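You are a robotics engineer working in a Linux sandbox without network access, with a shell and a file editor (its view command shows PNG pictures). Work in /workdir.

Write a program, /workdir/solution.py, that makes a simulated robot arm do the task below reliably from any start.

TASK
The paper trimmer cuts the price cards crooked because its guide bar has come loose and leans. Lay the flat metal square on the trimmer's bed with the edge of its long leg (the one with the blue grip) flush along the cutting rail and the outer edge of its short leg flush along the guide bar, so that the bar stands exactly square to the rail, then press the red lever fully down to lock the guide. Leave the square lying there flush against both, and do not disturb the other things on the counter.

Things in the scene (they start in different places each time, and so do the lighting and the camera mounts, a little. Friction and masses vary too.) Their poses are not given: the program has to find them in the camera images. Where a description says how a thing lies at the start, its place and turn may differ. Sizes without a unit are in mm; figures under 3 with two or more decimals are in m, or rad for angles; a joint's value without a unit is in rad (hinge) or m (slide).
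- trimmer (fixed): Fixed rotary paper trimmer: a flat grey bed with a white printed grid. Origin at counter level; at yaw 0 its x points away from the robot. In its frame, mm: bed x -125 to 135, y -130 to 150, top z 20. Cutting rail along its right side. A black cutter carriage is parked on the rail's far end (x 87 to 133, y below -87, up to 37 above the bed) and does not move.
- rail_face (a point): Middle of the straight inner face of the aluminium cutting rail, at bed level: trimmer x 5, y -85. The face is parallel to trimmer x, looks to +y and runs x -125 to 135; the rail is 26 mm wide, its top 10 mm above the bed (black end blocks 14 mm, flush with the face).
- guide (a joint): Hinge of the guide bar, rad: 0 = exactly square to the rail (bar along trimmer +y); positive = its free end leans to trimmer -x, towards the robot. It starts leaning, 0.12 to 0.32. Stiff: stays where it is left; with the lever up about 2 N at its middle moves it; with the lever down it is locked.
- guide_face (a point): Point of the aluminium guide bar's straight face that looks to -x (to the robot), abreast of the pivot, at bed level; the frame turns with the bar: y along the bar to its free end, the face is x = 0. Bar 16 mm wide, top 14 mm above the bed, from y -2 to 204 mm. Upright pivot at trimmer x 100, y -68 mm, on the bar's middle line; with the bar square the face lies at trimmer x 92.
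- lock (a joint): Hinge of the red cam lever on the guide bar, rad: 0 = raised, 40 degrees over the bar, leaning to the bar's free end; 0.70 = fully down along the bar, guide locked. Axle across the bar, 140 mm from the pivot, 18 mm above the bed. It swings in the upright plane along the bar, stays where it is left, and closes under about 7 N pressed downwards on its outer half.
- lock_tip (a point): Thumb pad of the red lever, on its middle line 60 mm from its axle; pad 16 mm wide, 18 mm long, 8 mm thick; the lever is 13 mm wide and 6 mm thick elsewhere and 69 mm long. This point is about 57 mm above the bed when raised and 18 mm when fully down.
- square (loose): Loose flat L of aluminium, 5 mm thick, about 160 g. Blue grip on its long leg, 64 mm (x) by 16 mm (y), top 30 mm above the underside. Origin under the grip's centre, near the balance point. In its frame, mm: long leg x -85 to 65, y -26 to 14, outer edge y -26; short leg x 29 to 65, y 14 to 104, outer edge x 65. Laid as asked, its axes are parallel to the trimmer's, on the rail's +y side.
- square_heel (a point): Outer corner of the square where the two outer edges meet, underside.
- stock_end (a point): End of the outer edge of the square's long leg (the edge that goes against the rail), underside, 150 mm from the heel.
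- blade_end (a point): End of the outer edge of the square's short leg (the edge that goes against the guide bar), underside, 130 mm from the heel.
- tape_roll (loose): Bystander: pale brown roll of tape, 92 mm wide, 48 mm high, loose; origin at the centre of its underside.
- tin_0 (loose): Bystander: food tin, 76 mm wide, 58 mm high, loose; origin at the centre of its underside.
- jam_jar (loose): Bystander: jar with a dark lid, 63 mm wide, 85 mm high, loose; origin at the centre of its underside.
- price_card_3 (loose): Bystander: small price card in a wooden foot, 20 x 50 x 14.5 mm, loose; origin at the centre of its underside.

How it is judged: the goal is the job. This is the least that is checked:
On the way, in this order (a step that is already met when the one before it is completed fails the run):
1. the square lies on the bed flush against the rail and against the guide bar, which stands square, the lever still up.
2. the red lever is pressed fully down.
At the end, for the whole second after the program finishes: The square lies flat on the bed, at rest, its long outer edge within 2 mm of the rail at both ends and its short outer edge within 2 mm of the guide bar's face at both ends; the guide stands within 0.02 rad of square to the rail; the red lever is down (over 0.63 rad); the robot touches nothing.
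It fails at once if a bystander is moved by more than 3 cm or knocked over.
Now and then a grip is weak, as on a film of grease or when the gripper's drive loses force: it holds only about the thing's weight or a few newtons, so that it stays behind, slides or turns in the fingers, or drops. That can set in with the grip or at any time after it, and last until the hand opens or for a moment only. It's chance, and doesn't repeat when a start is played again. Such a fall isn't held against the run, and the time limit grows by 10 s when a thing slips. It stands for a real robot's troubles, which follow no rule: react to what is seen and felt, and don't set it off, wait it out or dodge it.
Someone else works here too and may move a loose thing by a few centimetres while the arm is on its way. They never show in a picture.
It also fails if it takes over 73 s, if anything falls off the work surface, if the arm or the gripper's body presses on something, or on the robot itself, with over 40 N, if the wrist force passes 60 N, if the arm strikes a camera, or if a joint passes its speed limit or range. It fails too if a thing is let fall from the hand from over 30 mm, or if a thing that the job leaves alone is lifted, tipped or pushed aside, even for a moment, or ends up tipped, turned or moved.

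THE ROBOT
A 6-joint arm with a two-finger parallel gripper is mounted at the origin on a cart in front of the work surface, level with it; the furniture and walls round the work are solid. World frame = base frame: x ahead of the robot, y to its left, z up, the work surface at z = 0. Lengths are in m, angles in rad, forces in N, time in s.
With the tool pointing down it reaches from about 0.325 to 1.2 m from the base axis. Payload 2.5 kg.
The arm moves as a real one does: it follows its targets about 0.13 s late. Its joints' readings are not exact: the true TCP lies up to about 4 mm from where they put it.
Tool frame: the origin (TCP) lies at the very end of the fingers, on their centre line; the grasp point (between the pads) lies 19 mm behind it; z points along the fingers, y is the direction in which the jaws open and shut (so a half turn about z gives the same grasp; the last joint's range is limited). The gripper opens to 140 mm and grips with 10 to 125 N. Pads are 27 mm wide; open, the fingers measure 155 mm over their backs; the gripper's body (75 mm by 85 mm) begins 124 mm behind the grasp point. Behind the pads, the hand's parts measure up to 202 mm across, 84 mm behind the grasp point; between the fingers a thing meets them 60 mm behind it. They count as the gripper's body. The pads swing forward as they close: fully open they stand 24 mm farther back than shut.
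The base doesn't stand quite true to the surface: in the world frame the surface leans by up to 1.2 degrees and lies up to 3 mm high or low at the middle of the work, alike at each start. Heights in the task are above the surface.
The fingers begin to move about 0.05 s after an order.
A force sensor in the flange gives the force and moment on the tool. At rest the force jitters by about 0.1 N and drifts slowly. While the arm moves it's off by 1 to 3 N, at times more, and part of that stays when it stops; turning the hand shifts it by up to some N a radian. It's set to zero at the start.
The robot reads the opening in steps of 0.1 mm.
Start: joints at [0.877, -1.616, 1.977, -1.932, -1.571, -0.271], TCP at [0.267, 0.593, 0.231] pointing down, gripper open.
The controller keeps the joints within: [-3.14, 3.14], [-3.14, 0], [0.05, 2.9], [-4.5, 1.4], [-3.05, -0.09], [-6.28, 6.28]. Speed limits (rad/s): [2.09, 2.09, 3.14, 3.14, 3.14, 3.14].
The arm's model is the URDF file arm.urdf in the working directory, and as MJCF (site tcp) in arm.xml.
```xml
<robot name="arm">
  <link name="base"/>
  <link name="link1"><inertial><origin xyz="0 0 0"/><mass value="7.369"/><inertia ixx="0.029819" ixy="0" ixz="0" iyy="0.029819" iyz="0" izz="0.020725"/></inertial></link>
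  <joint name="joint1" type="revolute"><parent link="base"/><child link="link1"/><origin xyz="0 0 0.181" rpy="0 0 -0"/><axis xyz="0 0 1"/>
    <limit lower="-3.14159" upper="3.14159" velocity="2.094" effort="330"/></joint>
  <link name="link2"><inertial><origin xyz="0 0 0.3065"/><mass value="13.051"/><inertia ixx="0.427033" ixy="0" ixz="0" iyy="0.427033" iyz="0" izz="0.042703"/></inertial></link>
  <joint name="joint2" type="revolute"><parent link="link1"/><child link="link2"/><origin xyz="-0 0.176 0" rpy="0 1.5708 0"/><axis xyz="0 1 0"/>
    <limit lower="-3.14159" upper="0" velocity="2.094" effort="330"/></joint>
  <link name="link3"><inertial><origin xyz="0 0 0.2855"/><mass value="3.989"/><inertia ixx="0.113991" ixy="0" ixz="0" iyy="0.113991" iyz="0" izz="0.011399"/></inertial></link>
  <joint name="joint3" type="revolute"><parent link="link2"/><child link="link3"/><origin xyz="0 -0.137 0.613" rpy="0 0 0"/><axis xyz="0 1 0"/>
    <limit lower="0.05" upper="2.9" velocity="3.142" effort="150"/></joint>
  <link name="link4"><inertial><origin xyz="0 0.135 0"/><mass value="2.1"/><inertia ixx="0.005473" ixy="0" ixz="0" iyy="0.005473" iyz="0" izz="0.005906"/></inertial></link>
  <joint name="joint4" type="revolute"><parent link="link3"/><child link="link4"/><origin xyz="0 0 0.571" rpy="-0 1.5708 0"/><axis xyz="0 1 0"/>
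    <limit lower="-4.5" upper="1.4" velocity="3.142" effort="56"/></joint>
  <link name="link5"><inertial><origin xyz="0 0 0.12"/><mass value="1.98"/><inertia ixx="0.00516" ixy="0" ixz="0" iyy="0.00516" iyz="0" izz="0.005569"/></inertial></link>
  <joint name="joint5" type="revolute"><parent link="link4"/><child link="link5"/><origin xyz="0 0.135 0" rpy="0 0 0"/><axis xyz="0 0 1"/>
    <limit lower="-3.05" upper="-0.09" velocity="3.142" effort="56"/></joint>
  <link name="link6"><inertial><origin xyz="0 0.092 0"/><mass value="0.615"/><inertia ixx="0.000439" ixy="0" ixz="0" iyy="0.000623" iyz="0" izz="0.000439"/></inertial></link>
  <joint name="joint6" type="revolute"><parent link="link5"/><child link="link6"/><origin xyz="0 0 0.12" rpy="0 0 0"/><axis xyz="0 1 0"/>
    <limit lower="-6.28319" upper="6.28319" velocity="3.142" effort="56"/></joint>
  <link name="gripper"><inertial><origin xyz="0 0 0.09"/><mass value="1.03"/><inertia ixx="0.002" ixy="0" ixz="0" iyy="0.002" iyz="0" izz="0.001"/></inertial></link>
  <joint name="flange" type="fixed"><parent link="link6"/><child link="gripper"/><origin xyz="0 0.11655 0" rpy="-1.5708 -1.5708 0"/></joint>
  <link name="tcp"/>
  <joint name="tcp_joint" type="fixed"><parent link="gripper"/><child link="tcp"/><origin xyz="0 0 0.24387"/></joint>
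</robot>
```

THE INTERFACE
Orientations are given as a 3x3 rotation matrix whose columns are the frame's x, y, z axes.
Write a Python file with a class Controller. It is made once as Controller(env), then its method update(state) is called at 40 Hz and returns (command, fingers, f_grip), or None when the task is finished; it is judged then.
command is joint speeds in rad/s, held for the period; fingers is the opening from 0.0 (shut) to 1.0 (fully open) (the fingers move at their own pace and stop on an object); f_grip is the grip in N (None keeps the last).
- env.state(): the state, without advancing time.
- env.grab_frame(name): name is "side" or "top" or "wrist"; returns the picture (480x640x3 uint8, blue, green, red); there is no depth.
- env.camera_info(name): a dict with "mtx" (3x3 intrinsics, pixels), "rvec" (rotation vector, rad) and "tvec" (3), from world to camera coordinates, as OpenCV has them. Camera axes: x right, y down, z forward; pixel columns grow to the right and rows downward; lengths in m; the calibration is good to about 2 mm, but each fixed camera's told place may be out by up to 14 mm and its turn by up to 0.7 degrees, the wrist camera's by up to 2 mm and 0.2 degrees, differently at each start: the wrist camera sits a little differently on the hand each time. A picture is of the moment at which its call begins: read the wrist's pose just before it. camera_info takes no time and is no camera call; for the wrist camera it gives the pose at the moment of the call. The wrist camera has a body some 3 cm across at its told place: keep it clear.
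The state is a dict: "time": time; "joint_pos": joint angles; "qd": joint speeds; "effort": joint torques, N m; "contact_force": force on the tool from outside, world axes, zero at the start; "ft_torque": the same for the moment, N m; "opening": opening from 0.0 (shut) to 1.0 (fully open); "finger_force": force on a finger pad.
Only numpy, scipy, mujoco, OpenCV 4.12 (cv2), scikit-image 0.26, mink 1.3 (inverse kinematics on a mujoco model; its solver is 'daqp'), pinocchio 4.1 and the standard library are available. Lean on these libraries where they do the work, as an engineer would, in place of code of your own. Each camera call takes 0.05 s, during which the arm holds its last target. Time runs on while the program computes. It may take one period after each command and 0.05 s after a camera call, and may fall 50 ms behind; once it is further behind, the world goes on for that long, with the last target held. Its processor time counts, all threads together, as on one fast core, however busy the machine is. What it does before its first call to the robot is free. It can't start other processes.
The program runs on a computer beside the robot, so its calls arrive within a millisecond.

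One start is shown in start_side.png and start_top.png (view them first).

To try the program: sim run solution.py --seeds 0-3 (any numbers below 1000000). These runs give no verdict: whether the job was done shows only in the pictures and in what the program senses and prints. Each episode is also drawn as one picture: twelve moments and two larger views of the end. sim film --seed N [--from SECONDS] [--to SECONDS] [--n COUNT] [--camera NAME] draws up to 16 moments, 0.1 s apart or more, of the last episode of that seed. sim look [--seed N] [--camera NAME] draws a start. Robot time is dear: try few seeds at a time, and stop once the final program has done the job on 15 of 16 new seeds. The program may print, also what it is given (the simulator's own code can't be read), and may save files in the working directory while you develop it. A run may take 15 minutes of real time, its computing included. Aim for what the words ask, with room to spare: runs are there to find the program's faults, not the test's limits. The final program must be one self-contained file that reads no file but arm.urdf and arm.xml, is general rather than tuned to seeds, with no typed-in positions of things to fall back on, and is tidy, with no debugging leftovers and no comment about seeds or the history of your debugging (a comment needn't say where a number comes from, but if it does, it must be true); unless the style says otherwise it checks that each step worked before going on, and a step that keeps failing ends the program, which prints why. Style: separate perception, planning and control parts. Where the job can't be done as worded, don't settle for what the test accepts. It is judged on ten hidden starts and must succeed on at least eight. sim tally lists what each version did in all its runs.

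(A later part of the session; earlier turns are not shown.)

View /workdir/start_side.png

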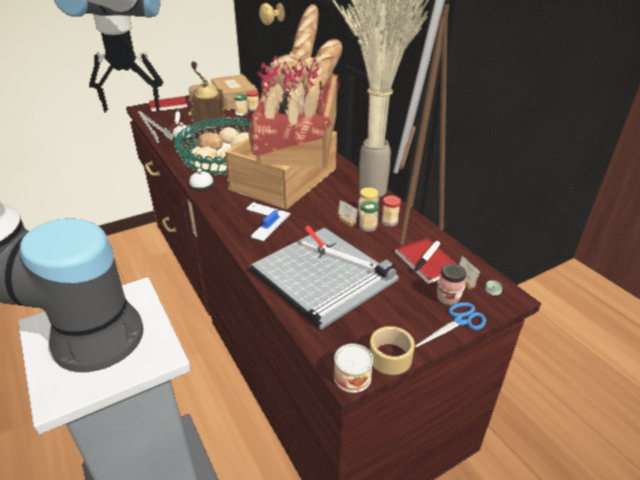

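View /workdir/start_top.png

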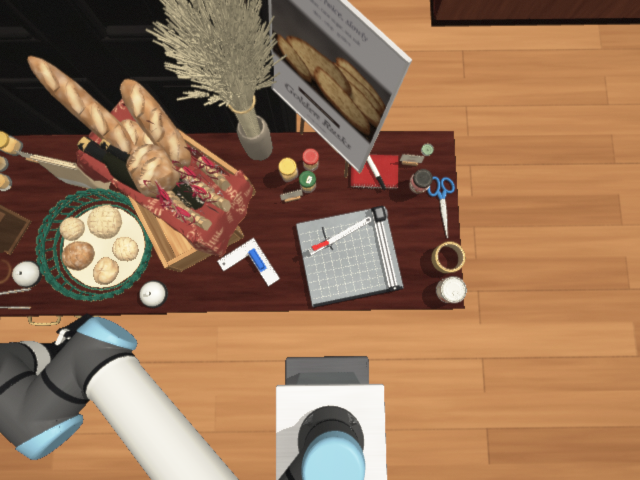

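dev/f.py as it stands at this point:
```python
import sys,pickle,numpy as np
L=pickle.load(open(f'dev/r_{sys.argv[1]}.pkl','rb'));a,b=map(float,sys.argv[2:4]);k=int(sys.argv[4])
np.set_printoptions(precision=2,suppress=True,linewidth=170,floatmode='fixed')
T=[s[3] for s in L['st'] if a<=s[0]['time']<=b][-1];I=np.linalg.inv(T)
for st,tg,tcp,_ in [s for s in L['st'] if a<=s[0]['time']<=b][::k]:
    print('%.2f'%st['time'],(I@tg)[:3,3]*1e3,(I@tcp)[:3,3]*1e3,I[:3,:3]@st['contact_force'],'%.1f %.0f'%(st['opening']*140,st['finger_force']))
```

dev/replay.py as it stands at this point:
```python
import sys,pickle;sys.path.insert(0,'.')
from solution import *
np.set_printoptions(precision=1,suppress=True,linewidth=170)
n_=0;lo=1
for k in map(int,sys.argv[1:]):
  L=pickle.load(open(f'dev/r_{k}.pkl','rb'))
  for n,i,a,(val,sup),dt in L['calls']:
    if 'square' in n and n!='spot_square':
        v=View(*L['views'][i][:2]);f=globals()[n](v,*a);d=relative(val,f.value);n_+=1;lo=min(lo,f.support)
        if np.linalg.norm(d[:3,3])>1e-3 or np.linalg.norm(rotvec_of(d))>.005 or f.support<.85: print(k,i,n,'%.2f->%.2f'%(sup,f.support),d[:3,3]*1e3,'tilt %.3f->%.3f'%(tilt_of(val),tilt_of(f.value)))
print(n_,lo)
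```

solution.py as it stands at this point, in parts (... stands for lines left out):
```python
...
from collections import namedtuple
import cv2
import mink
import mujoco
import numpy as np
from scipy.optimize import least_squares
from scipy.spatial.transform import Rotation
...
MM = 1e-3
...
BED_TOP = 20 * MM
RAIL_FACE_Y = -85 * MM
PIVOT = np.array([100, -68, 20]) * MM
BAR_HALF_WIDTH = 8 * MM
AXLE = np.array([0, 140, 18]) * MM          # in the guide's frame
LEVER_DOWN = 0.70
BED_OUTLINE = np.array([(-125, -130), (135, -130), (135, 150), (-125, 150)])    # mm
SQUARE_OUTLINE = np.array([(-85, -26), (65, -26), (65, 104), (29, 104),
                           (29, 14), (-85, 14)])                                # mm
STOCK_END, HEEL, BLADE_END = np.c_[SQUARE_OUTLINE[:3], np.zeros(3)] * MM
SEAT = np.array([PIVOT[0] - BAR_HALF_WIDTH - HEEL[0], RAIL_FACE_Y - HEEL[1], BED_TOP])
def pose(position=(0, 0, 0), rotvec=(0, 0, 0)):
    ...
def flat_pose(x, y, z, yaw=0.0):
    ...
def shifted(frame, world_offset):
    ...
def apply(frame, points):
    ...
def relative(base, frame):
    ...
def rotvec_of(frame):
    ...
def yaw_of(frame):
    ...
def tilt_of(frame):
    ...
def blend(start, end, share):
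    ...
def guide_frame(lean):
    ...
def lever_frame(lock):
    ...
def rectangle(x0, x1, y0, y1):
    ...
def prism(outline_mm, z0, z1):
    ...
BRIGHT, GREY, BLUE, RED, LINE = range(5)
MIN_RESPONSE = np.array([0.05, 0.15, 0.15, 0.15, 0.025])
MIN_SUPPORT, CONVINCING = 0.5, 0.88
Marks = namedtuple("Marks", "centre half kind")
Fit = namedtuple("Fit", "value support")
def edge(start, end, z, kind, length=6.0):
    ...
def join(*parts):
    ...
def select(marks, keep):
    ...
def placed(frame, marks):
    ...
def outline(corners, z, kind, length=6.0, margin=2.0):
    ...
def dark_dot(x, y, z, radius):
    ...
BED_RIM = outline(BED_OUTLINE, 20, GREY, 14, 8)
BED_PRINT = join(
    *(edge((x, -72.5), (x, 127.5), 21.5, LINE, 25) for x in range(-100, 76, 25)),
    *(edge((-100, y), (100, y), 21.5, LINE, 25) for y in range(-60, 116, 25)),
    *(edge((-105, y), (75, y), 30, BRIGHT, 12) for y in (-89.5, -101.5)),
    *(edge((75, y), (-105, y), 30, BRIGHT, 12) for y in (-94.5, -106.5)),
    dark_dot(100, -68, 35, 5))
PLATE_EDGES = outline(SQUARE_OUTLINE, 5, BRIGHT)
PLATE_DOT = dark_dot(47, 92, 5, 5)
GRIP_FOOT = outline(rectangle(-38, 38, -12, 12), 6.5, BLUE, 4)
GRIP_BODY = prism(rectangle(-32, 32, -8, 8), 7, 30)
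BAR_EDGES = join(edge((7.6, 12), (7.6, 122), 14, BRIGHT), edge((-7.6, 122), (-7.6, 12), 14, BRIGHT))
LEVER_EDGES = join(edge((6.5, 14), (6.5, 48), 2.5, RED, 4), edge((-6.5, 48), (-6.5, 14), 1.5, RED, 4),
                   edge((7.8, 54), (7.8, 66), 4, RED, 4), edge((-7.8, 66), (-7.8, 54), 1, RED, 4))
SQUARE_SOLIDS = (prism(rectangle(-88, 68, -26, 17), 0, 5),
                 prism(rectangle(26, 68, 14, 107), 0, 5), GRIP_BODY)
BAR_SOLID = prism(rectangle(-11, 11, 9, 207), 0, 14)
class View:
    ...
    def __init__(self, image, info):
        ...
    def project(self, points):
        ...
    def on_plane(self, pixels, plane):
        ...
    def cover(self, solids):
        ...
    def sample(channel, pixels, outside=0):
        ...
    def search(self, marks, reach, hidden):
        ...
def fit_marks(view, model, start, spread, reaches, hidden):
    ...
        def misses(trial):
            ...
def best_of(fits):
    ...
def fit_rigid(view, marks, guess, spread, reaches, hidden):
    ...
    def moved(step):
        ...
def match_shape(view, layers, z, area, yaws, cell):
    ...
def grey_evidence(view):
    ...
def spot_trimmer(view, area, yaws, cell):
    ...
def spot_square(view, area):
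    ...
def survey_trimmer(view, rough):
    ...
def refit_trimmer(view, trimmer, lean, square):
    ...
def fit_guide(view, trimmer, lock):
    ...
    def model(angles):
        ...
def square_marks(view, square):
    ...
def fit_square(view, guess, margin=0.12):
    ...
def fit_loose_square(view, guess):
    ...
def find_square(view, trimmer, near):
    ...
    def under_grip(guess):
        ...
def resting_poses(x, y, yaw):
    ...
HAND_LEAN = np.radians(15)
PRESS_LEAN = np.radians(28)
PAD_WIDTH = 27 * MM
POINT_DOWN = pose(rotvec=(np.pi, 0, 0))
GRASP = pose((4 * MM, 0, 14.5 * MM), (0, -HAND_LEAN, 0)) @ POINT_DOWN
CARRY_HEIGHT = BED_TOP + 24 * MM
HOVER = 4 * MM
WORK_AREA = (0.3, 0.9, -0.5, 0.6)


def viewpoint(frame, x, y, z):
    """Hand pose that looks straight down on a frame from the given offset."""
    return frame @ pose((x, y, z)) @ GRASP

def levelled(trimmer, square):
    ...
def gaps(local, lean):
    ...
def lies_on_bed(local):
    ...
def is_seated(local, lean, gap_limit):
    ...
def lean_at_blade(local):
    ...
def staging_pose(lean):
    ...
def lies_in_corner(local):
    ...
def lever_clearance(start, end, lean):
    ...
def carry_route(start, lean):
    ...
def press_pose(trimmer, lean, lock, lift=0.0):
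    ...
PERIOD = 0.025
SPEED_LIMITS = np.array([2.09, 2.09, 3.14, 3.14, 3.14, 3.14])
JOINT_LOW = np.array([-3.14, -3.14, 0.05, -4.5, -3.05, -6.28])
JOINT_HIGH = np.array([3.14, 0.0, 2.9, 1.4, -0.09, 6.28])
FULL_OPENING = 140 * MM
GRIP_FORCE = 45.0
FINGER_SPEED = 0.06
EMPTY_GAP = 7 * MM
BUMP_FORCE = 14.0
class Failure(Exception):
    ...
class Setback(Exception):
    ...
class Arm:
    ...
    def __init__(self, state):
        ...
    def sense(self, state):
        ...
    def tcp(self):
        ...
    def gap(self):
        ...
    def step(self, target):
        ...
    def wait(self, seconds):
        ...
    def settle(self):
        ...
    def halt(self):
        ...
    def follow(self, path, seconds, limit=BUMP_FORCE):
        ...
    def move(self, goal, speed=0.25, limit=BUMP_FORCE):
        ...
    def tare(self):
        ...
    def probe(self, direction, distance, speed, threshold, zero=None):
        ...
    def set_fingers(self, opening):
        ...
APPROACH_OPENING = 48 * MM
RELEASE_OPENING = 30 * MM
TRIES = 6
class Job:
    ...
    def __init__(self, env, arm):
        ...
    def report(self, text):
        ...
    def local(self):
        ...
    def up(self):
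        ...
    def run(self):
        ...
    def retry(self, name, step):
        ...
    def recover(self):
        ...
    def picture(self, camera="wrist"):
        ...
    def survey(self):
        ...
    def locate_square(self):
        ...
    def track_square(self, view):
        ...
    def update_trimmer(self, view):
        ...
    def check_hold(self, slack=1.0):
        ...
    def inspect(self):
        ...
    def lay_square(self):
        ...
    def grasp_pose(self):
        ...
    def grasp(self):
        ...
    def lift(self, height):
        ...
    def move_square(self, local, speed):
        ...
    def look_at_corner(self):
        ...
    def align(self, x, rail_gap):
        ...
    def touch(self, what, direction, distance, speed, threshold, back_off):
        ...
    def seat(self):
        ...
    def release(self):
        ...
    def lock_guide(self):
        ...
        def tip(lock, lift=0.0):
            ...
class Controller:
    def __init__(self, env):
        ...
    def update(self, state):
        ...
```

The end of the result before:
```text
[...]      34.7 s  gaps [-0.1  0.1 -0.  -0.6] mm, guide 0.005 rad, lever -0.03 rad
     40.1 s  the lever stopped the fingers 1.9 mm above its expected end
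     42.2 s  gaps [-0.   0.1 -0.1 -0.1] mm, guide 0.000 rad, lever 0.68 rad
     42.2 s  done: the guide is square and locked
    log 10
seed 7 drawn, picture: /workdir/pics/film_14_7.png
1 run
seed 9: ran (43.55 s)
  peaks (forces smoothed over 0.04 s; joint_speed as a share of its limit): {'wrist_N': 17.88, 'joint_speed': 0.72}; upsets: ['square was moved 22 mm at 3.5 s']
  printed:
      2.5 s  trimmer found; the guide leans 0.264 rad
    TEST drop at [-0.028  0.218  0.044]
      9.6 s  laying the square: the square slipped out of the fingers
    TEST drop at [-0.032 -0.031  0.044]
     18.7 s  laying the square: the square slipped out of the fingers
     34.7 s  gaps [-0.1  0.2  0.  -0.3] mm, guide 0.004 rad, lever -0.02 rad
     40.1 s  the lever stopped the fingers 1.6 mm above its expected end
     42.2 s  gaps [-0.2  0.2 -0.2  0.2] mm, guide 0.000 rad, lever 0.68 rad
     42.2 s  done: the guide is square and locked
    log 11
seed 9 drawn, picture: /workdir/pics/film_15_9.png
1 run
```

```bash
cd /workdir; sed -n '85,150p' solution.py; sed -n '/^# ---.* job/,$p' solution.py; python3 -m pyflakes solution.py 2>&1 | head; awk 'length>104' solution.py
```

```text
    """Lever in the guide's frame: origin at the axle, y along the lever."""
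    return pose(AXLE, (LEVER_DOWN - lock, 0, 0))


def rectangle(x0, x1, y0, y1):
    return np.array([(x0, y0), (x1, y0), (x1, y1), (x0, y1)])


def prism(outline_mm, z0, z1):
    return np.array([(x, y, z) for x, y in outline_mm for z in (z0, z1)]) * MM


# ---------------------------------------------------------------- perception

# A mark is a short piece of a model edge. Seen from above, the quantity named
# by its kind is higher on its left than on its right; a LINE is a thin bright one.
BRIGHT, GREY, BLUE, RED, LINE = range(5)
MIN_RESPONSE = np.array([0.05, 0.15, 0.15, 0.15, 0.025])
MIN_SUPPORT, CONVINCING = 0.5, 0.88
Marks = namedtuple("Marks", "centre half kind")
Fit = namedtuple("Fit", "value support")


def edge(start, end, z, kind, length=6.0):
    """Marks of about the given length along a level edge; arguments in mm."""
    start, end = np.array([*start, z]) * MM, np.array([*end, z]) * MM
    count = max(1, round(np.linalg.norm(end - start) / (length * MM)))
    step = (end - start) / count
    centre = start + (np.arange(count)[:, None] + 0.5) * step
    return Marks(centre, np.tile(0.4 * step, (count, 1)), np.full(count, kind))


def join(*parts):
    return Marks(*(np.concatenate(field) for field in zip(*parts)))


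def select(marks, keep):
    return Marks(*(field[keep] for field in marks))


def placed(frame, marks):
    return Marks(apply(frame, marks.centre), marks.half @ frame[:3, :3].T, marks.kind)


def outline(corners, z, kind, length=6.0, margin=2.0):
    sides = []
    for a, b in zip(corners, np.roll(corners, -1, axis=0)):
        inset = margin * (b - a) / np.linalg.norm(b - a)
        sides.append(edge(a + inset, b - inset, z, kind, length))
    return join(*sides)


def dark_dot(x, y, z, radius):
    angles = -np.arange(12) * np.pi / 6
    rim = np.c_[x + radius * np.cos(angles), y + radius * np.sin(angles)]
    return outline(rim, z, BRIGHT, margin=0.0)


BED_RIM = outline(BED_OUTLINE, 20, GREY, 14, 8)
BED_PRINT = join(
    *(edge((x, -72.5), (x, 127.5), 21.5, LINE, 25) for x in range(-100, 76, 25)),
    *(edge((-100, y), (100, y), 21.5, LINE, 25) for y in range(-60, 116, 25)),
    *(edge((-105, y), (75, y), 30, BRIGHT, 12) for y in (-89.5, -101.5)),
    *(edge((75, y), (-105, y), 30, BRIGHT, 12) for y in (-94.5, -106.5)),
    dark_dot(100, -68, 35, 5))
PLATE_EDGES = outline(SQUARE_OUTLINE, 5, BRIGHT)
# ----------------------------------------------------------------------- job

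APPROACH_OPENING = 48 * MM
RELEASE_OPENING = 30 * MM
TRIES = 6


class Job:
    """The steps of the task, each checked before the next."""

    def __init__(self, env, arm):
        self.env, self.arm = env, arm
        self.trimmer = None
        self.square = None          # last known pose
        self.in_hand = None         # the held square in the tool frame, as the camera sees it
        self.jaw_centre = 0.0       # where the camera sees the jaws' middle, along tool y
        self.lean = 0.0
        self.lock = 0.0

    def report(self, text):
        print(f"{self.arm.state['time']:5.1f} s  {text}")

    def local(self):
        return relative(self.trimmer, self.square)

    def up(self):
        return self.trimmer[:3, 2]

    def run(self):
        yield from self.survey()
        yield from self.retry("laying the square", self.lay_square)
        yield from self.retry("locking the guide", self.lock_guide)
        if abs(self.lean) > 0.02:
            raise Failure(f"the guide is locked {self.lean:.3f} rad out of square")
        if not is_seated(self.local(), self.lean, 1.6 * MM):
            self.report("the square has left its seat")
            yield from self.retry("laying the square again", self.lay_square)
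        self.report("done: the guide is square and locked")

    def retry(self, name, step):
        for _ in range(TRIES):
            try:
                yield from step()
                return
            except Setback as setback:
                self.report(f"{name}: {setback}")
            try:
                yield from self.recover()
            except Setback as setback:
                raise Failure(f"could not get clear: {setback}") from None
        raise Failure(f"{name} failed {TRIES} times")

    def recover(self):
        """Put down whatever is held and lift the hand clear."""
        arm = self.arm
        if self.in_hand is not None:
            self.square = arm.target @ self.in_hand
            try:
                if arm.holding:
                    yield from arm.probe(-self.up(), self.local()[2, 3] + 0.02, 0.015, 4.0)
            except Setback as setback:
                self.report(setback)
            self.square = arm.target @ self.in_hand
            yield from self.release()
        yield from arm.move(shifted(arm.target, 0.045 * self.up()), limit=2 * BUMP_FORCE)

    # Looking

    def picture(self, camera="wrist"):
        """A view, and the hand's pose when it was taken."""
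        yield from self.arm.settle()
        tcp, info = self.arm.tcp(), self.env.camera_info(camera)
        return View(self.env.grab_frame(camera), info), tcp

    def survey(self):
        view, _ = yield from self.picture("top")
        rough = spot_trimmer(view, WORK_AREA, np.radians(np.arange(-42, 43, 3)), 6 * MM)
        square = spot_square(view, WORK_AREA)
        if rough.support < 0.3 or square.support < 0.3:
            raise Failure("the top camera does not show the trimmer and the square")
        self.square = square.value
        for x, y in ((-0.08, 0.0), (-0.05, -0.03), (-0.05, 0.04)):
            yield from self.arm.move(viewpoint(rough.value, x, y, 0.2), speed=0.35, limit=2 * BUMP_FORCE)
            view, _ = yield from self.picture()
            trimmer = survey_trimmer(view, rough.value)
            guide = fit_guide(view, trimmer.value, self.lock)
            if min(trimmer.support, guide.support) > MIN_SUPPORT:
                self.trimmer, self.lean = trimmer.value, guide.value[0]
                self.report(f"trimmer found; the guide leans {self.lean:.3f} rad")
                return
        raise Failure("the wrist camera cannot make out the trimmer")

    def locate_square(self):
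        self.arm.opening = APPROACH_OPENING
        for back, height in ((0.09, 0.09), (0.12, 0.17)):
            frame = levelled(self.trimmer, self.square)
            yield from self.arm.move(viewpoint(frame, -back, 0, height))
            view, _ = yield from self.picture()
            fit = find_square(view, self.trimmer, self.square)
            if fit.support > MIN_SUPPORT:
                self.square = fit.value
                return
        raise Setback("the square is not to be seen")

    def track_square(self, view):
        """Update the pose of the square that lies loose; it is sought anew if it was moved."""
        fit = fit_loose_square(view, self.square)
        if fit.support < 0.7:
            fit = best_of((fit, find_square(view, self.trimmer, self.square)))
        if fit.support < MIN_SUPPORT:
            raise Setback("the square is not where it was")
        self.square = fit.value

    def update_trimmer(self, view):
        fit = refit_trimmer(view, self.trimmer, self.lean, self.square)
        if fit.support > MIN_SUPPORT:
            self.trimmer = fit.value

    def check_hold(self, slack=1.0):
        """Measure the square in the hand; it is a setback if it has slid or turned there."""
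        view, tcp = yield from self.picture()
        expected = tcp @ self.in_hand
        fit = fit_square(view, expected)
        if fit.support < MIN_SUPPORT:
            raise Setback("the square is not as it was gripped")
        slip = relative(expected, fit.value)
        if (np.linalg.norm(slip[:3, 3]) > slack * 2.5 * MM
                or np.linalg.norm(rotvec_of(slip)) > slack * 0.03):
            raise Setback("the square has moved in the fingers")
        self.square, self.in_hand = fit.value, relative(tcp, fit.value)
        return view

    def inspect(self):
        """Measure square, guide and lever in one picture from above the bed."""
        self.arm.opening = 0.85 * FULL_OPENING
        for x, y in ((-0.02, 0.0), (-0.035, 0.025)):
            yield from self.arm.move(viewpoint(self.trimmer, x, y, 0.1))
            view, _ = yield from self.picture()
            self.update_trimmer(view)
            guide = best_of(fit_guide(view, self.trimmer, lock) for lock in (0.0, LEVER_DOWN))
            if guide.support > MIN_SUPPORT:
                self.lean, self.lock = guide.value
                self.track_square(view)
                self.report(f"gaps {np.round(gaps(self.local(), self.lean) / MM, 1)} mm, "
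                            f"guide {self.lean:.3f} rad, lever {self.lock:.2f} rad")
                return
        raise Failure("the wrist camera cannot make out the guide")

    # Handling the square

    def lay_square(self):
        yield from self.locate_square()
        yield from self.grasp()
        if lies_in_corner(self.local()):
            yield from self.lift(BED_TOP + HOVER)
        else:
            yield from self.lift(CARRY_HEIGHT)
            for waypoint in carry_route(self.local(), self.lean):
                yield from self.move_square(waypoint, speed=0.16)
            yield from self.look_at_corner()
        yield from self.move_square(staging_pose(self.lean), speed=0.04)
        yield from self.seat()
        yield from self.release()
        yield from self.arm.move(shifted(self.arm.target, 0.03 * self.up()), speed=0.06)
        yield from self.inspect()
        if self.lean < -0.02:
            raise Failure("the guide has been pushed past square")
        if not is_seated(self.local(), self.lean, 1.3 * MM):
            raise Setback("the square does not lie flush against rail and guide")
        if self.lean > 0.013 and self.lock < LEVER_DOWN / 2:
            raise Setback("the guide still leans")

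    def grasp_pose(self):
        return self.square @ GRASP @ pose((0, -self.jaw_centre, 0))

    def grasp(self):
        arm = self.arm
        for _ in range(4):
            if tilt_of(self.local()) > np.radians(35):
                raise Failure("the square lies too steeply to be gripped")
            aim = self.grasp_pose()
            yield from arm.move(shifted(aim @ pose((0, 0, -0.01)), 0.017 * self.square[:3, 2]), speed=0.15)
            view, _ = yield from self.picture()
            self.track_square(view)
            if np.linalg.norm(self.grasp_pose()[:3, 3] - aim[:3, 3]) < 5 * MM:
                break
            self.report("the square has been moved")
        else:
            raise Setback("the square does not keep its place")
        yield from arm.move(self.grasp_pose(), speed=0.025, limit=8.0)
        view, tcp = yield from self.picture()
        self.track_square(view)
        miss = relative(self.grasp_pose(), tcp)
        if np.linalg.norm(miss[:3, 3]) > 5 * MM or np.linalg.norm(rotvec_of(miss)) > 0.12:
            raise Setback("the grip is not between the fingers")
        self.in_hand = relative(tcp, self.square)
        yield from arm.set_fingers(0.0)
        if not EMPTY_GAP < arm.gap() < 20 * MM:
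            raise Setback("the fingers did not close on the grip")
        arm.holding = True

    def lift(self, height):
        was_flat = tilt_of(self.local()) < 0.03
        rise = max(height - self.local()[2, 3], 2 * MM if was_flat else 0.025)
        yield from self.arm.move(shifted(self.arm.target, rise * self.up()), speed=0.06)
        yield from self.check_hold(slack=2.0 if was_flat else 5.0)
        self.jaw_centre = apply(self.in_hand, GRASP[:3, 3])[1]

    def move_square(self, local, speed):
        yield from self.arm.move(self.trimmer @ local @ relative(self.square, self.arm.target), speed)
        self.square = self.trimmer @ local

    def look_at_corner(self):
        view = yield from self.check_hold()
        self.lean = min(self.lean, lean_at_blade(self.local()))
        self.update_trimmer(view)

    def align(self, x, rail_gap):
        """Bring the held square parallel to the rail at its present height."""
        local = self.local()
        goal = flat_pose(x, SEAT[1] + rail_gap, local[2, 3]) @ pose(
            rotvec=rotvec_of(flat_pose(0, 0, 0, -yaw_of(local)) @ local))
        yield from self.move_square(goal, speed=0.035)

    def touch(self, what, direction, distance, speed, threshold, back_off):
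        if not (yield from self.arm.probe(direction, distance, speed, threshold)):
            raise Setback(f"the {what} was not felt")
        yield from self.arm.step(shifted(self.arm.target, -back_off * direction))

    def seat(self):
        """Push the guide square with the square skimming the bed, then feel for rail and guide."""
        along, across, up = self.trimmer[:3, :3].T
        yield from self.touch("bed", -up, HOVER + 6 * MM, 0.008, 4.0, 1.0 * MM)
        yield from self.look_at_corner()
        yield from self.align(self.local()[0, 3], 1.5 * MM)
        yield from self.align(SEAT[0] - 3 * MM, 1.5 * MM)
        yield from self.look_at_corner()
        yield from self.align(SEAT[0] - 2.5 * MM, 1.2 * MM)
        yield from self.touch("rail", -across, 4 * MM, 0.003, 3.5, 0.2 * MM)
        yield from self.touch("guide's pivot", along, 6 * MM, 0.003, 6.0, 0.1 * MM)
        yield from self.touch("bed", -up, 4 * MM, 0.004, 3.0, 0.1 * MM)
        self.square = self.arm.target @ self.in_hand

    def release(self):
        self.arm.holding, self.in_hand = False, None
        yield from self.arm.set_fingers(RELEASE_OPENING)

    # Pressing the lever

    def lock_guide(self):
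        arm = self.arm
        start = self.lock if self.lock > 0.15 else 0.0

        def tip(lock, lift=0.0):
            return press_pose(self.trimmer, self.lean, lock, lift) @ pose((0, -self.jaw_centre, 0))

        arm.opening = 0.0
        yield from arm.move(tip(start, 0.025 + tip(0.0)[2, 3] - tip(start)[2, 3]))
        yield from arm.set_fingers(0.0)
        yield from arm.move(tip(start, 6 * MM), speed=0.05)
        zero = yield from arm.tare()
        yield from arm.move(tip(start), speed=0.015, limit=20.0)
        end = max(start, LEVER_DOWN - 0.09)
        yield from arm.follow(lambda share: tip(start + share * (end - start)), 1.8, limit=20.0)
        stopped = yield from arm.probe(-self.up(), 12 * MM, 0.005, 15.0, zero)
        short = (arm.tcp()[:3, 3] - tip(LEVER_DOWN)[:3, 3]) @ self.up()
        self.report(f"the lever stopped the fingers {short / MM:.1f} mm above its expected end")
        yield from arm.move(shifted(arm.target, 0.06 * self.up()), speed=0.08, limit=40.0)
        yield from self.inspect()
        if not stopped or short > 5.5 * MM or self.lock < 0.6:
            raise Setback("the lever is not fully down")


class Controller:
    def __init__(self, env):
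        self.arm = Arm(env.state())
        self.job = Job(env, self.arm)
        self.commands = self.job.run()

    def update(self, state):
        self.arm.sense(state)
        try:
            command = next(self.commands)
        except StopIteration:
            return None
        except (Failure, Setback) as reason:
            self.job.report(f"giving up: {reason}")
            return None
        return command, self.arm.opening / FULL_OPENING, GRIP_FORCE
    count, labels, stats, centres = cv2.connectedComponentsWithStats((view.blue > 0.25).astype(np.uint8))
            poses.append(pose((x, y, z), slant * np.cross((0, 0, 1), outward)) @ flat_pose(0, 0, 0, yaw))
    """Poses of the lifted square in the trimmer's frame: low round the lever if it can, else over it."""
            yield from self.arm.move(viewpoint(rough.value, x, y, 0.2), speed=0.35, limit=2 * BUMP_FORCE)
            yield from arm.move(shifted(aim @ pose((0, 0, -0.01)), 0.017 * self.square[:3, 2]), speed=0.15)
```

```bash
cd /workdir; python3 - <<'E'
s=open('solution.py').read()
def rep(a,b):
    global s
    assert s.count(a)==1,a
    s=s.replace(a,b)
rep('''RELEASE_OPENING = 30 * MM
''','''NARROW_OPENING = 30 * MM         # keeps the fingers off the rail
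''')
rep('set_fingers(RELEASE_OPENING)','set_fingers(NARROW_OPENING)')
rep('''            aim = self.grasp_pose()
            yield from arm.move(shifted(aim @ pose((0, 0, -0.01)), 0.017 * self.square[:3, 2]), speed=0.15)
''','''            arm.opening = NARROW_OPENING if lies_in_corner(self.local()) else APPROACH_OPENING
            aim = self.grasp_pose()
            above = shifted(aim @ pose((0, 0, -0.01)), 0.017 * self.square[:3, 2])
            yield from arm.move(above, speed=0.15)
''')
rep('''    count, labels, stats, centres = cv2.connectedComponentsWithStats((view.blue > 0.25).astype(np.uint8))
''','''    blue = (view.blue > 0.25).astype(np.uint8)
    count, labels, stats, centres = cv2.connectedComponentsWithStats(blue)
''')
rep('''            poses.append(pose((x, y, z), slant * np.cross((0, 0, 1), outward)) @ flat_pose(0, 0, 0, yaw))
''','''            slope = pose((x, y, z), slant * np.cross((0, 0, 1), outward))
            poses.append(slope @ flat_pose(0, 0, 0, yaw))
''')
rep("Poses of the lifted square in the trimmer's frame: low round the lever if it can, else over it.","The lifted square's way in the trimmer's frame: low round the lever, or else over it.")
rep('''            yield from self.arm.move(viewpoint(rough.value, x, y, 0.2), speed=0.35, limit=2 * BUMP_FORCE)
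''','''            above = viewpoint(rough.value, x, y, 0.2)
            yield from self.arm.move(above, speed=0.35, limit=2 * BUMP_FORCE)
''')
rep("WORK_AREA = (0.3, 0.9, -0.5, 0.6)","WORK_AREA = (0.3, 0.9, -0.5, 0.6)       # x and y ranges searched in the top picture")
open('solution.py','w').write(s)
import pickle,numpy as np
for k in range(1,12):
    L=pickle.load(open(f'dev/r_{k}.pkl','rb'));f=np.zeros(3);u=f.copy();m=0
    for st,tg,*_ in L['st']:
        f+=.6*(st['contact_force']-f);u+=.03*(f-u)
        if tg[2,3]>.052 and st['time']<12:m=max(m,np.linalg.norm(f-u))
    print(k,round(m,1),end='; ')
E
cat > dev/again.py <<'E'
_is=is_seated;_n=[0]
def is_seated(*a):
    _n[0]+=1
    return _is(*a) and _n[0] not in (1,3)
E
cat solution.py dev/tail.py dev/again.py > dev/run.py; sim run dev/run.py --seeds 10
```

```text
1 5.3; 2 2.8; 3 2.5; 4 3.1; 5 2.5; 6 2.3; 7 3.7; 8 3.0; 9 4.2; 10 4.2; 11 3.0; seed 10: ran (57.38 s, 0.05 s of it while the program computed)
  peaks (forces smoothed over 0.04 s; joint_speed as a share of its limit): {'wrist_N': 16.24, 'joint_speed': 0.69}
  printed:
      2.5 s  trimmer found; the guide leans 0.222 rad
     21.9 s  gaps [ 0.2  0.   0.  -0.3] mm, guide 0.001 rad, lever 0.00 rad
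     21.9 s  laying the square: the square does not lie flush against rail and guide
     35.5 s  gaps [ 0.2  0.1  0.  -0.1] mm, guide 0.001 rad, lever 0.00 rad
     40.8 s  the lever stopped the fingers 3.2 mm above its expected end
     42.8 s  gaps [ 0.2  0.1 -0.2  0.6] mm, guide -0.007 rad, lever 0.70 rad
     42.8 s  the square has left its seat
     56.0 s  gaps [ 0.2  0.1 -0.2  0.5] mm, guide -0.006 rad, lever 0.70 rad
     56.0 s  done: the guide is square and locked
    log 12
seed 10 drawn, picture: /workdir/pics/film_16_10.png
1 run
```

```bash
cd /workdir; sim run solution.py --seeds 100-103; sim run solution.py --seeds 104-107
```

```text
seed 100: ran (30.5 s)
  peaks (forces smoothed over 0.04 s; joint_speed as a share of its limit): {'wrist_N': 16.09, 'joint_speed': 0.69}
  printed:
      2.4 s  trimmer found; the guide leans 0.315 rad
     21.6 s  gaps [-0.2 -0.2  0.  -0.4] mm, guide 0.003 rad, lever -0.02 rad
     27.1 s  the lever stopped the fingers 1.6 mm above its expected end
     29.1 s  gaps [-0.2 -0.1 -0.  -0. ] mm, guide 0.000 rad, lever 0.68 rad
     29.1 s  done: the guide is square and locked
seed 101: ran (29.87 s)
  peaks (forces smoothed over 0.04 s; joint_speed as a share of its limit): {'wrist_N': 17.85, 'joint_speed': 0.72}
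  printed:
      2.5 s  trimmer found; the guide leans 0.180 rad
     21.0 s  gaps [ 0.2 -0.1  0.2 -0.5] mm, guide 0.004 rad, lever -0.02 rad
     26.4 s  the lever stopped the fingers 1.9 mm above its expected end
     28.5 s  gaps [ 0.1  0.  -0.1 -0.1] mm, guide -0.000 rad, lever 0.66 rad
     28.5 s  done: the guide is square and locked
seed 102: ran (30.55 s)
  peaks (forces smoothed over 0.04 s; joint_speed as a share of its limit): {'wrist_N': 16.18, 'joint_speed': 0.7}; upsets: ['square was moved 26 mm at 3.5 s']
  printed:
      2.4 s  trimmer found; the guide leans 0.257 rad
     22.1 s  gaps [-0.2 -0.2  0.2  0.1] mm, guide 0.001 rad, lever -0.02 rad
     27.1 s  the lever stopped the fingers 3.9 mm above its expected end
     29.2 s  gaps [ 0.2 -0.  -0.2  1.1] mm, guide -0.011 rad, lever 0.68 rad
     29.2 s  done: the guide is square and locked
seed 103: ran (30.3 s)
  peaks (forces smoothed over 0.04 s; joint_speed as a share of its limit): {'wrist_N': 17.14, 'joint_speed': 0.75}; upsets: ['square was moved 18 mm at 1.1 s']
  printed:
      2.4 s  trimmer found; the guide leans 0.294 rad
     21.6 s  gaps [ 0.1  0.3  0.2 -0.4] mm, guide 0.006 rad, lever -0.02 rad
     26.9 s  the lever stopped the fingers 2.9 mm above its expected end
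     28.9 s  gaps [-0.   0.3  0.   0.1] mm, guide 0.002 rad, lever 0.67 rad
     28.9 s  done: the guide is square and locked
seed 100 drawn, picture: /workdir/pics/film_20_100.png
seed 101 drawn, picture: /workdir/pics/film_20_101.png
seed 102 drawn, picture: /workdir/pics/film_20_102.png
seed 103 drawn, picture: /workdir/pics/film_20_103.png
4 run
seed 104: ran (29.67 s)
  peaks (forces smoothed over 0.04 s; joint_speed as a share of its limit): {'wrist_N': 18.44, 'joint_speed': 0.72}
  printed:
      2.1 s  trimmer found; the guide leans 0.194 rad
     20.8 s  gaps [ 0.2 -0.2 -0.  -0. ] mm, guide -0.003 rad, lever 0.00 rad
     26.2 s  the lever stopped the fingers 1.9 mm above its expected end
     28.3 s  gaps [ 0.3 -0.2 -0.1  0.6] mm, guide -0.009 rad, lever 0.70 rad
     28.3 s  done: the guide is square and locked
seed 105: ran (29.72 s)
  peaks (forces smoothed over 0.04 s; joint_speed as a share of its limit): {'wrist_N': 16.61, 'joint_speed': 0.65}; upsets: ['square was moved 29 mm at 3.1 s']
  printed:
      2.2 s  trimmer found; the guide leans 0.202 rad
     20.9 s  gaps [ 0.1 -0.2  0.3 -0.6] mm, guide 0.005 rad, lever -0.05 rad
     26.3 s  the lever stopped the fingers 2.2 mm above its expected end
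     28.4 s  gaps [ 0.  -0.3  0.1 -0.1] mm, guide -0.001 rad, lever 0.65 rad
     28.4 s  done: the guide is square and locked
seed 106: ran (30.87 s)
  peaks (forces smoothed over 0.04 s; joint_speed as a share of its limit): {'wrist_N': 16.89, 'joint_speed': 0.73}
  printed:
      2.5 s  trimmer found; the guide leans 0.315 rad
     21.8 s  gaps [-0.  -0.1  0.1 -0.3] mm, guide 0.002 rad, lever -0.02 rad
     27.4 s  the lever stopped the fingers 0.9 mm above its expected end
     29.5 s  gaps [-0.1 -0.1 -0.1  0.4] mm, guide -0.004 rad, lever 0.68 rad
     29.5 s  done: the guide is square and locked
seed 107: ran (29.8 s)
  peaks (forces smoothed over 0.04 s; joint_speed as a share of its limit): {'wrist_N': 16.09, 'joint_speed': 0.75}
  printed:
      2.5 s  trimmer found; the guide leans 0.219 rad
     21.1 s  gaps [-0.1 -0.   0.  -0.4] mm, guide 0.004 rad, lever -0.02 rad
     26.4 s  the lever stopped the fingers 2.6 mm above its expected end
     28.4 s  gaps [-0.   0.1 -0.1  0.1] mm, guide -0.001 rad, lever 0.67 rad
     28.4 s  done: the guide is square and locked
seed 104 drawn, picture: /workdir/pics/film_24_104.png
seed 105 drawn, picture: /workdir/pics/film_24_105.png
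seed 106 drawn, picture: /workdir/pics/film_24_106.png
seed 107 drawn, picture: /workdir/pics/film_24_107.png
4 run
```

```bash
cd /workdir; cat > dev/peek.py <<'E'
_C3=Controller
class Controller(_C3):
    last=0
    def __init__(s,env): super().__init__(env);s.env=env
    def update(s,st):
        if 23.4<st['time']<28 and st['time']>s.last+.35:
            s.last=st['time'];i=s.env.camera_info('wrist');_LOG['views'].append((s.env.grab_frame('wrist'),i,-st['time']))
        return super().update(st)
E
cat solution.py dev/tail.py dev/peek.py > dev/run.py; sim run dev/run.py --seeds 102; python3 dev/f.py 13 23.4 28.2 4; cat > dev/pk.py <<'E'
import sys,pickle;sys.path.insert(0,'.')
from solution import *
L=pickle.load(open(f'dev/r_{sys.argv[1]}.pkl','rb'));T=[s[3] for s in L['st'] if s[0]['time']<23.4][-1];o=[]
for im,i,t in L['views']:
    if t<0:
        v=View(im,i);F=fit_rigid(v,BED_PRINT,T,[2e-3,2e-3,1e-3,3e-4,3e-4,.01],(4,2),v.fingers)
        g=fit_marks(v,lambda a:placed(F.value@guide_frame(a[0]),BAR_EDGES),[0],[.03],(5,2),v.fingers);print('%.2f'%-t,'%.4f %.2f %.2f'%(g.value[0],g.support,F.support));o.append(cv2.resize(im[140:400,200:520],None,fx=1.5,fy=1.5))
o=o[:12]+[o[0]*0]*(12-len(o));cv2.imwrite('/tmp/m.png',np.vstack([np.hstack(o[i:i+4]) for i in (0,4,8)]))
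E
python3 dev/pk.py 13
```

View /tmp/m.png

```text
seed 102: ran (31.17 s, 0.05 s of it while the program computed)
  peaks (forces smoothed over 0.04 s; joint_speed as a share of its limit): {'wrist_N': 18.79, 'joint_speed': 0.7}; upsets: ['square was moved 26 mm at 3.5 s']
  printed:
      2.4 s  trimmer found; the guide leans 0.257 rad
     22.1 s  gaps [-0.2 -0.2  0.2  0.1] mm, guide 0.001 rad, lever -0.02 rad
     27.6 s  the lever stopped the fingers 3.7 mm above its expected end
     29.8 s  gaps [ 0.1 -0.  -0.1  0.5] mm, guide -0.005 rad, lever 0.68 rad
     29.8 s  done: the guide is square and locked
    log 13
seed 102 drawn, picture: /workdir/pics/film_25_102.png
1 run
23.40 [111.75 119.42 105.42] [111.83 119.39 113.14] [ 0.21 -0.06  0.87] 0.0 0
23.55 [111.75 119.42  98.70] [111.73 119.40 105.75] [0.52 0.19 0.31] 0.0 0
23.65 [111.75 119.42  95.92] [111.79 119.39 101.08] [-0.01  1.31 -0.80] 0.0 0
23.75 [111.75 119.42  95.92] [111.66 119.42  97.36] [ 0.39  0.71 -1.00] 0.0 0
23.90 [111.75 119.42  95.92] [111.73 119.42  96.04] [-0.08  0.67  0.84] 0.0 0
24.00 [111.75 119.42  95.92] [111.78 119.42  95.99] [0.13 0.55 0.94] 0.0 0
24.10 [111.75 119.42  95.71] [111.80 119.42  95.98] [-0.17  0.84  0.78] 0.0 1
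24.25 [111.75 119.42  94.25] [111.82 119.42  95.84] [-0.60  1.61  3.37] 0.0 1
24.35 [111.75 119.42  92.09] [111.99 119.55  94.87] [-0.81  4.33  5.71] 0.0 3
24.45 [111.75 119.42  90.36] [112.30 119.82  93.58] [-0.50 10.06 11.11] 0.0 5
24.55 [111.75 119.43  89.90] [112.37 119.79  91.93] [1.16 4.23 5.13] 0.0 2
24.70 [111.75 119.75  89.57] [112.28 119.78  90.66] [1.24 4.57 6.05] 0.0 3
24.80 [111.75 120.47  88.79] [112.30 120.01  90.35] [1.53 4.76 5.76] 0.0 3
24.90 [111.75 121.54  87.58] [112.30 120.55  89.73] [0.25 5.03 5.90] 0.0 3
25.05 [111.75 122.92  85.93] [112.25 121.80  88.22] [0.37 5.09 4.84] 0.0 2
25.15 [111.75 124.51  83.89] [112.25 122.74  87.07] [-0.07  5.09  4.18] 0.0 2
25.25 [111.74 126.23  81.47] [112.22 124.10  85.26] [1.42 4.22 3.53] 0.0 2
25.40 [111.74 127.98  78.74] [112.11 126.38  81.85] [0.55 2.77 2.75] 0.0 1
25.50 [111.74 129.69  75.77] [112.11 127.56  79.97] [1.14 1.89 1.48] 0.0 1
25.60 [111.74 131.28  72.63] [112.09 129.06  77.35] [1.07 2.63 2.03] 0.0 1
25.75 [111.74 132.69  69.45] [112.05 130.60  74.31] [1.48 1.39 1.15] 0.0 1
25.85 [111.74 133.88  66.31] [112.03 132.28  70.54] [ 0.98 -0.82  2.10] -0.0 1
25.95 [111.74 134.85  63.35] [112.06 133.30  67.89] [ 0.60 -0.30  1.65] -0.0 1
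26.05 [111.74 135.59  60.66] [112.06 134.26  64.98] [ 0.06 -1.26  2.03] -0.0 1
26.20 [111.73 136.14  58.35] [112.05 135.23  61.48] [ 1.10 -2.49  2.56] -0.0 1
26.30 [111.73 136.51  56.50] [112.07 135.68  59.59] [ 0.18 -2.01  2.49] -0.0 1
26.40 [111.73 136.75  55.18] [112.05 136.07  57.67] [ 0.63 -2.60  3.02] -0.0 1
26.55 [111.73 136.87  54.42] [112.03 136.45  55.68] [ 1.38 -2.36  3.31] -0.0 1
26.65 [111.73 136.89  54.25] [112.03 136.57  55.02] [ 1.22 -2.02  2.85] -0.0 1
26.75 [111.73 136.89  53.75] [112.02 136.64  54.63] [ 0.46 -1.06  2.95] -0.0 1
26.90 [111.73 136.89  53.25] [112.09 136.68  54.10] [ 1.24 -1.21  3.15] -0.0 1
27.00 [111.73 136.89  52.75] [112.02 136.70  53.70] [ 0.75 -0.71  2.65] -0.0 1
27.10 [111.73 136.89  52.25] [112.15 136.70  53.37] [ 0.42 -0.81  5.10] -0.0 2
27.25 [111.73 136.89  51.75] [112.31 136.69  53.07] [-2.28 -0.42 10.16] -0.0 5
27.35 [111.73 136.89  51.25] [112.51 136.70  52.75] [-0.36 -0.84 10.99] -0.0 5
27.45 [111.73 136.89  50.75] [112.83 136.64  52.62] [-0.43 -0.25 12.50] -0.0 6
27.55 [111.73 136.89  50.25] [113.03 136.64  52.35] [-1.81  0.08 16.68] -0.0 8
27.70 [111.73 136.89  52.76] [113.20 136.65  52.11] [-1.48 -0.03 13.64] -0.0 7
27.80 [111.73 136.89  57.83] [112.70 136.66  53.12] [ 0.65 -0.29  0.05] -0.0 1
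27.90 [111.73 136.89  67.10] [111.74 136.86  56.00] [ 0.40  0.81 -1.21] -0.0 0
28.05 [111.73 136.89  78.97] [111.83 136.88  66.70] [ 0.29  0.75 -2.12] -0.0 0
28.15 [111.73 136.89  91.37] [111.65 136.89  74.78] [ 0.23  0.84 -0.36] -0.0 0
23.43 -0.0091 1.00 0.00
23.80 -0.0082 1.00 0.00
24.18 -0.0053 1.00 0.00
24.55 -0.0092 1.00 0.00
24.93 -0.0091 1.00 0.00
25.30 -0.0088 0.96 0.00
25.68 -0.0079 0.88 0.00
26.05 -0.0071 0.84 0.00
26.43 -0.0067 0.76 0.00
26.80 -0.0065 0.72 0.00
27.18 -0.0072 0.72 0.00
27.55 -0.0103 0.72 0.00
27.93 -0.0090 0.76 0.00
```

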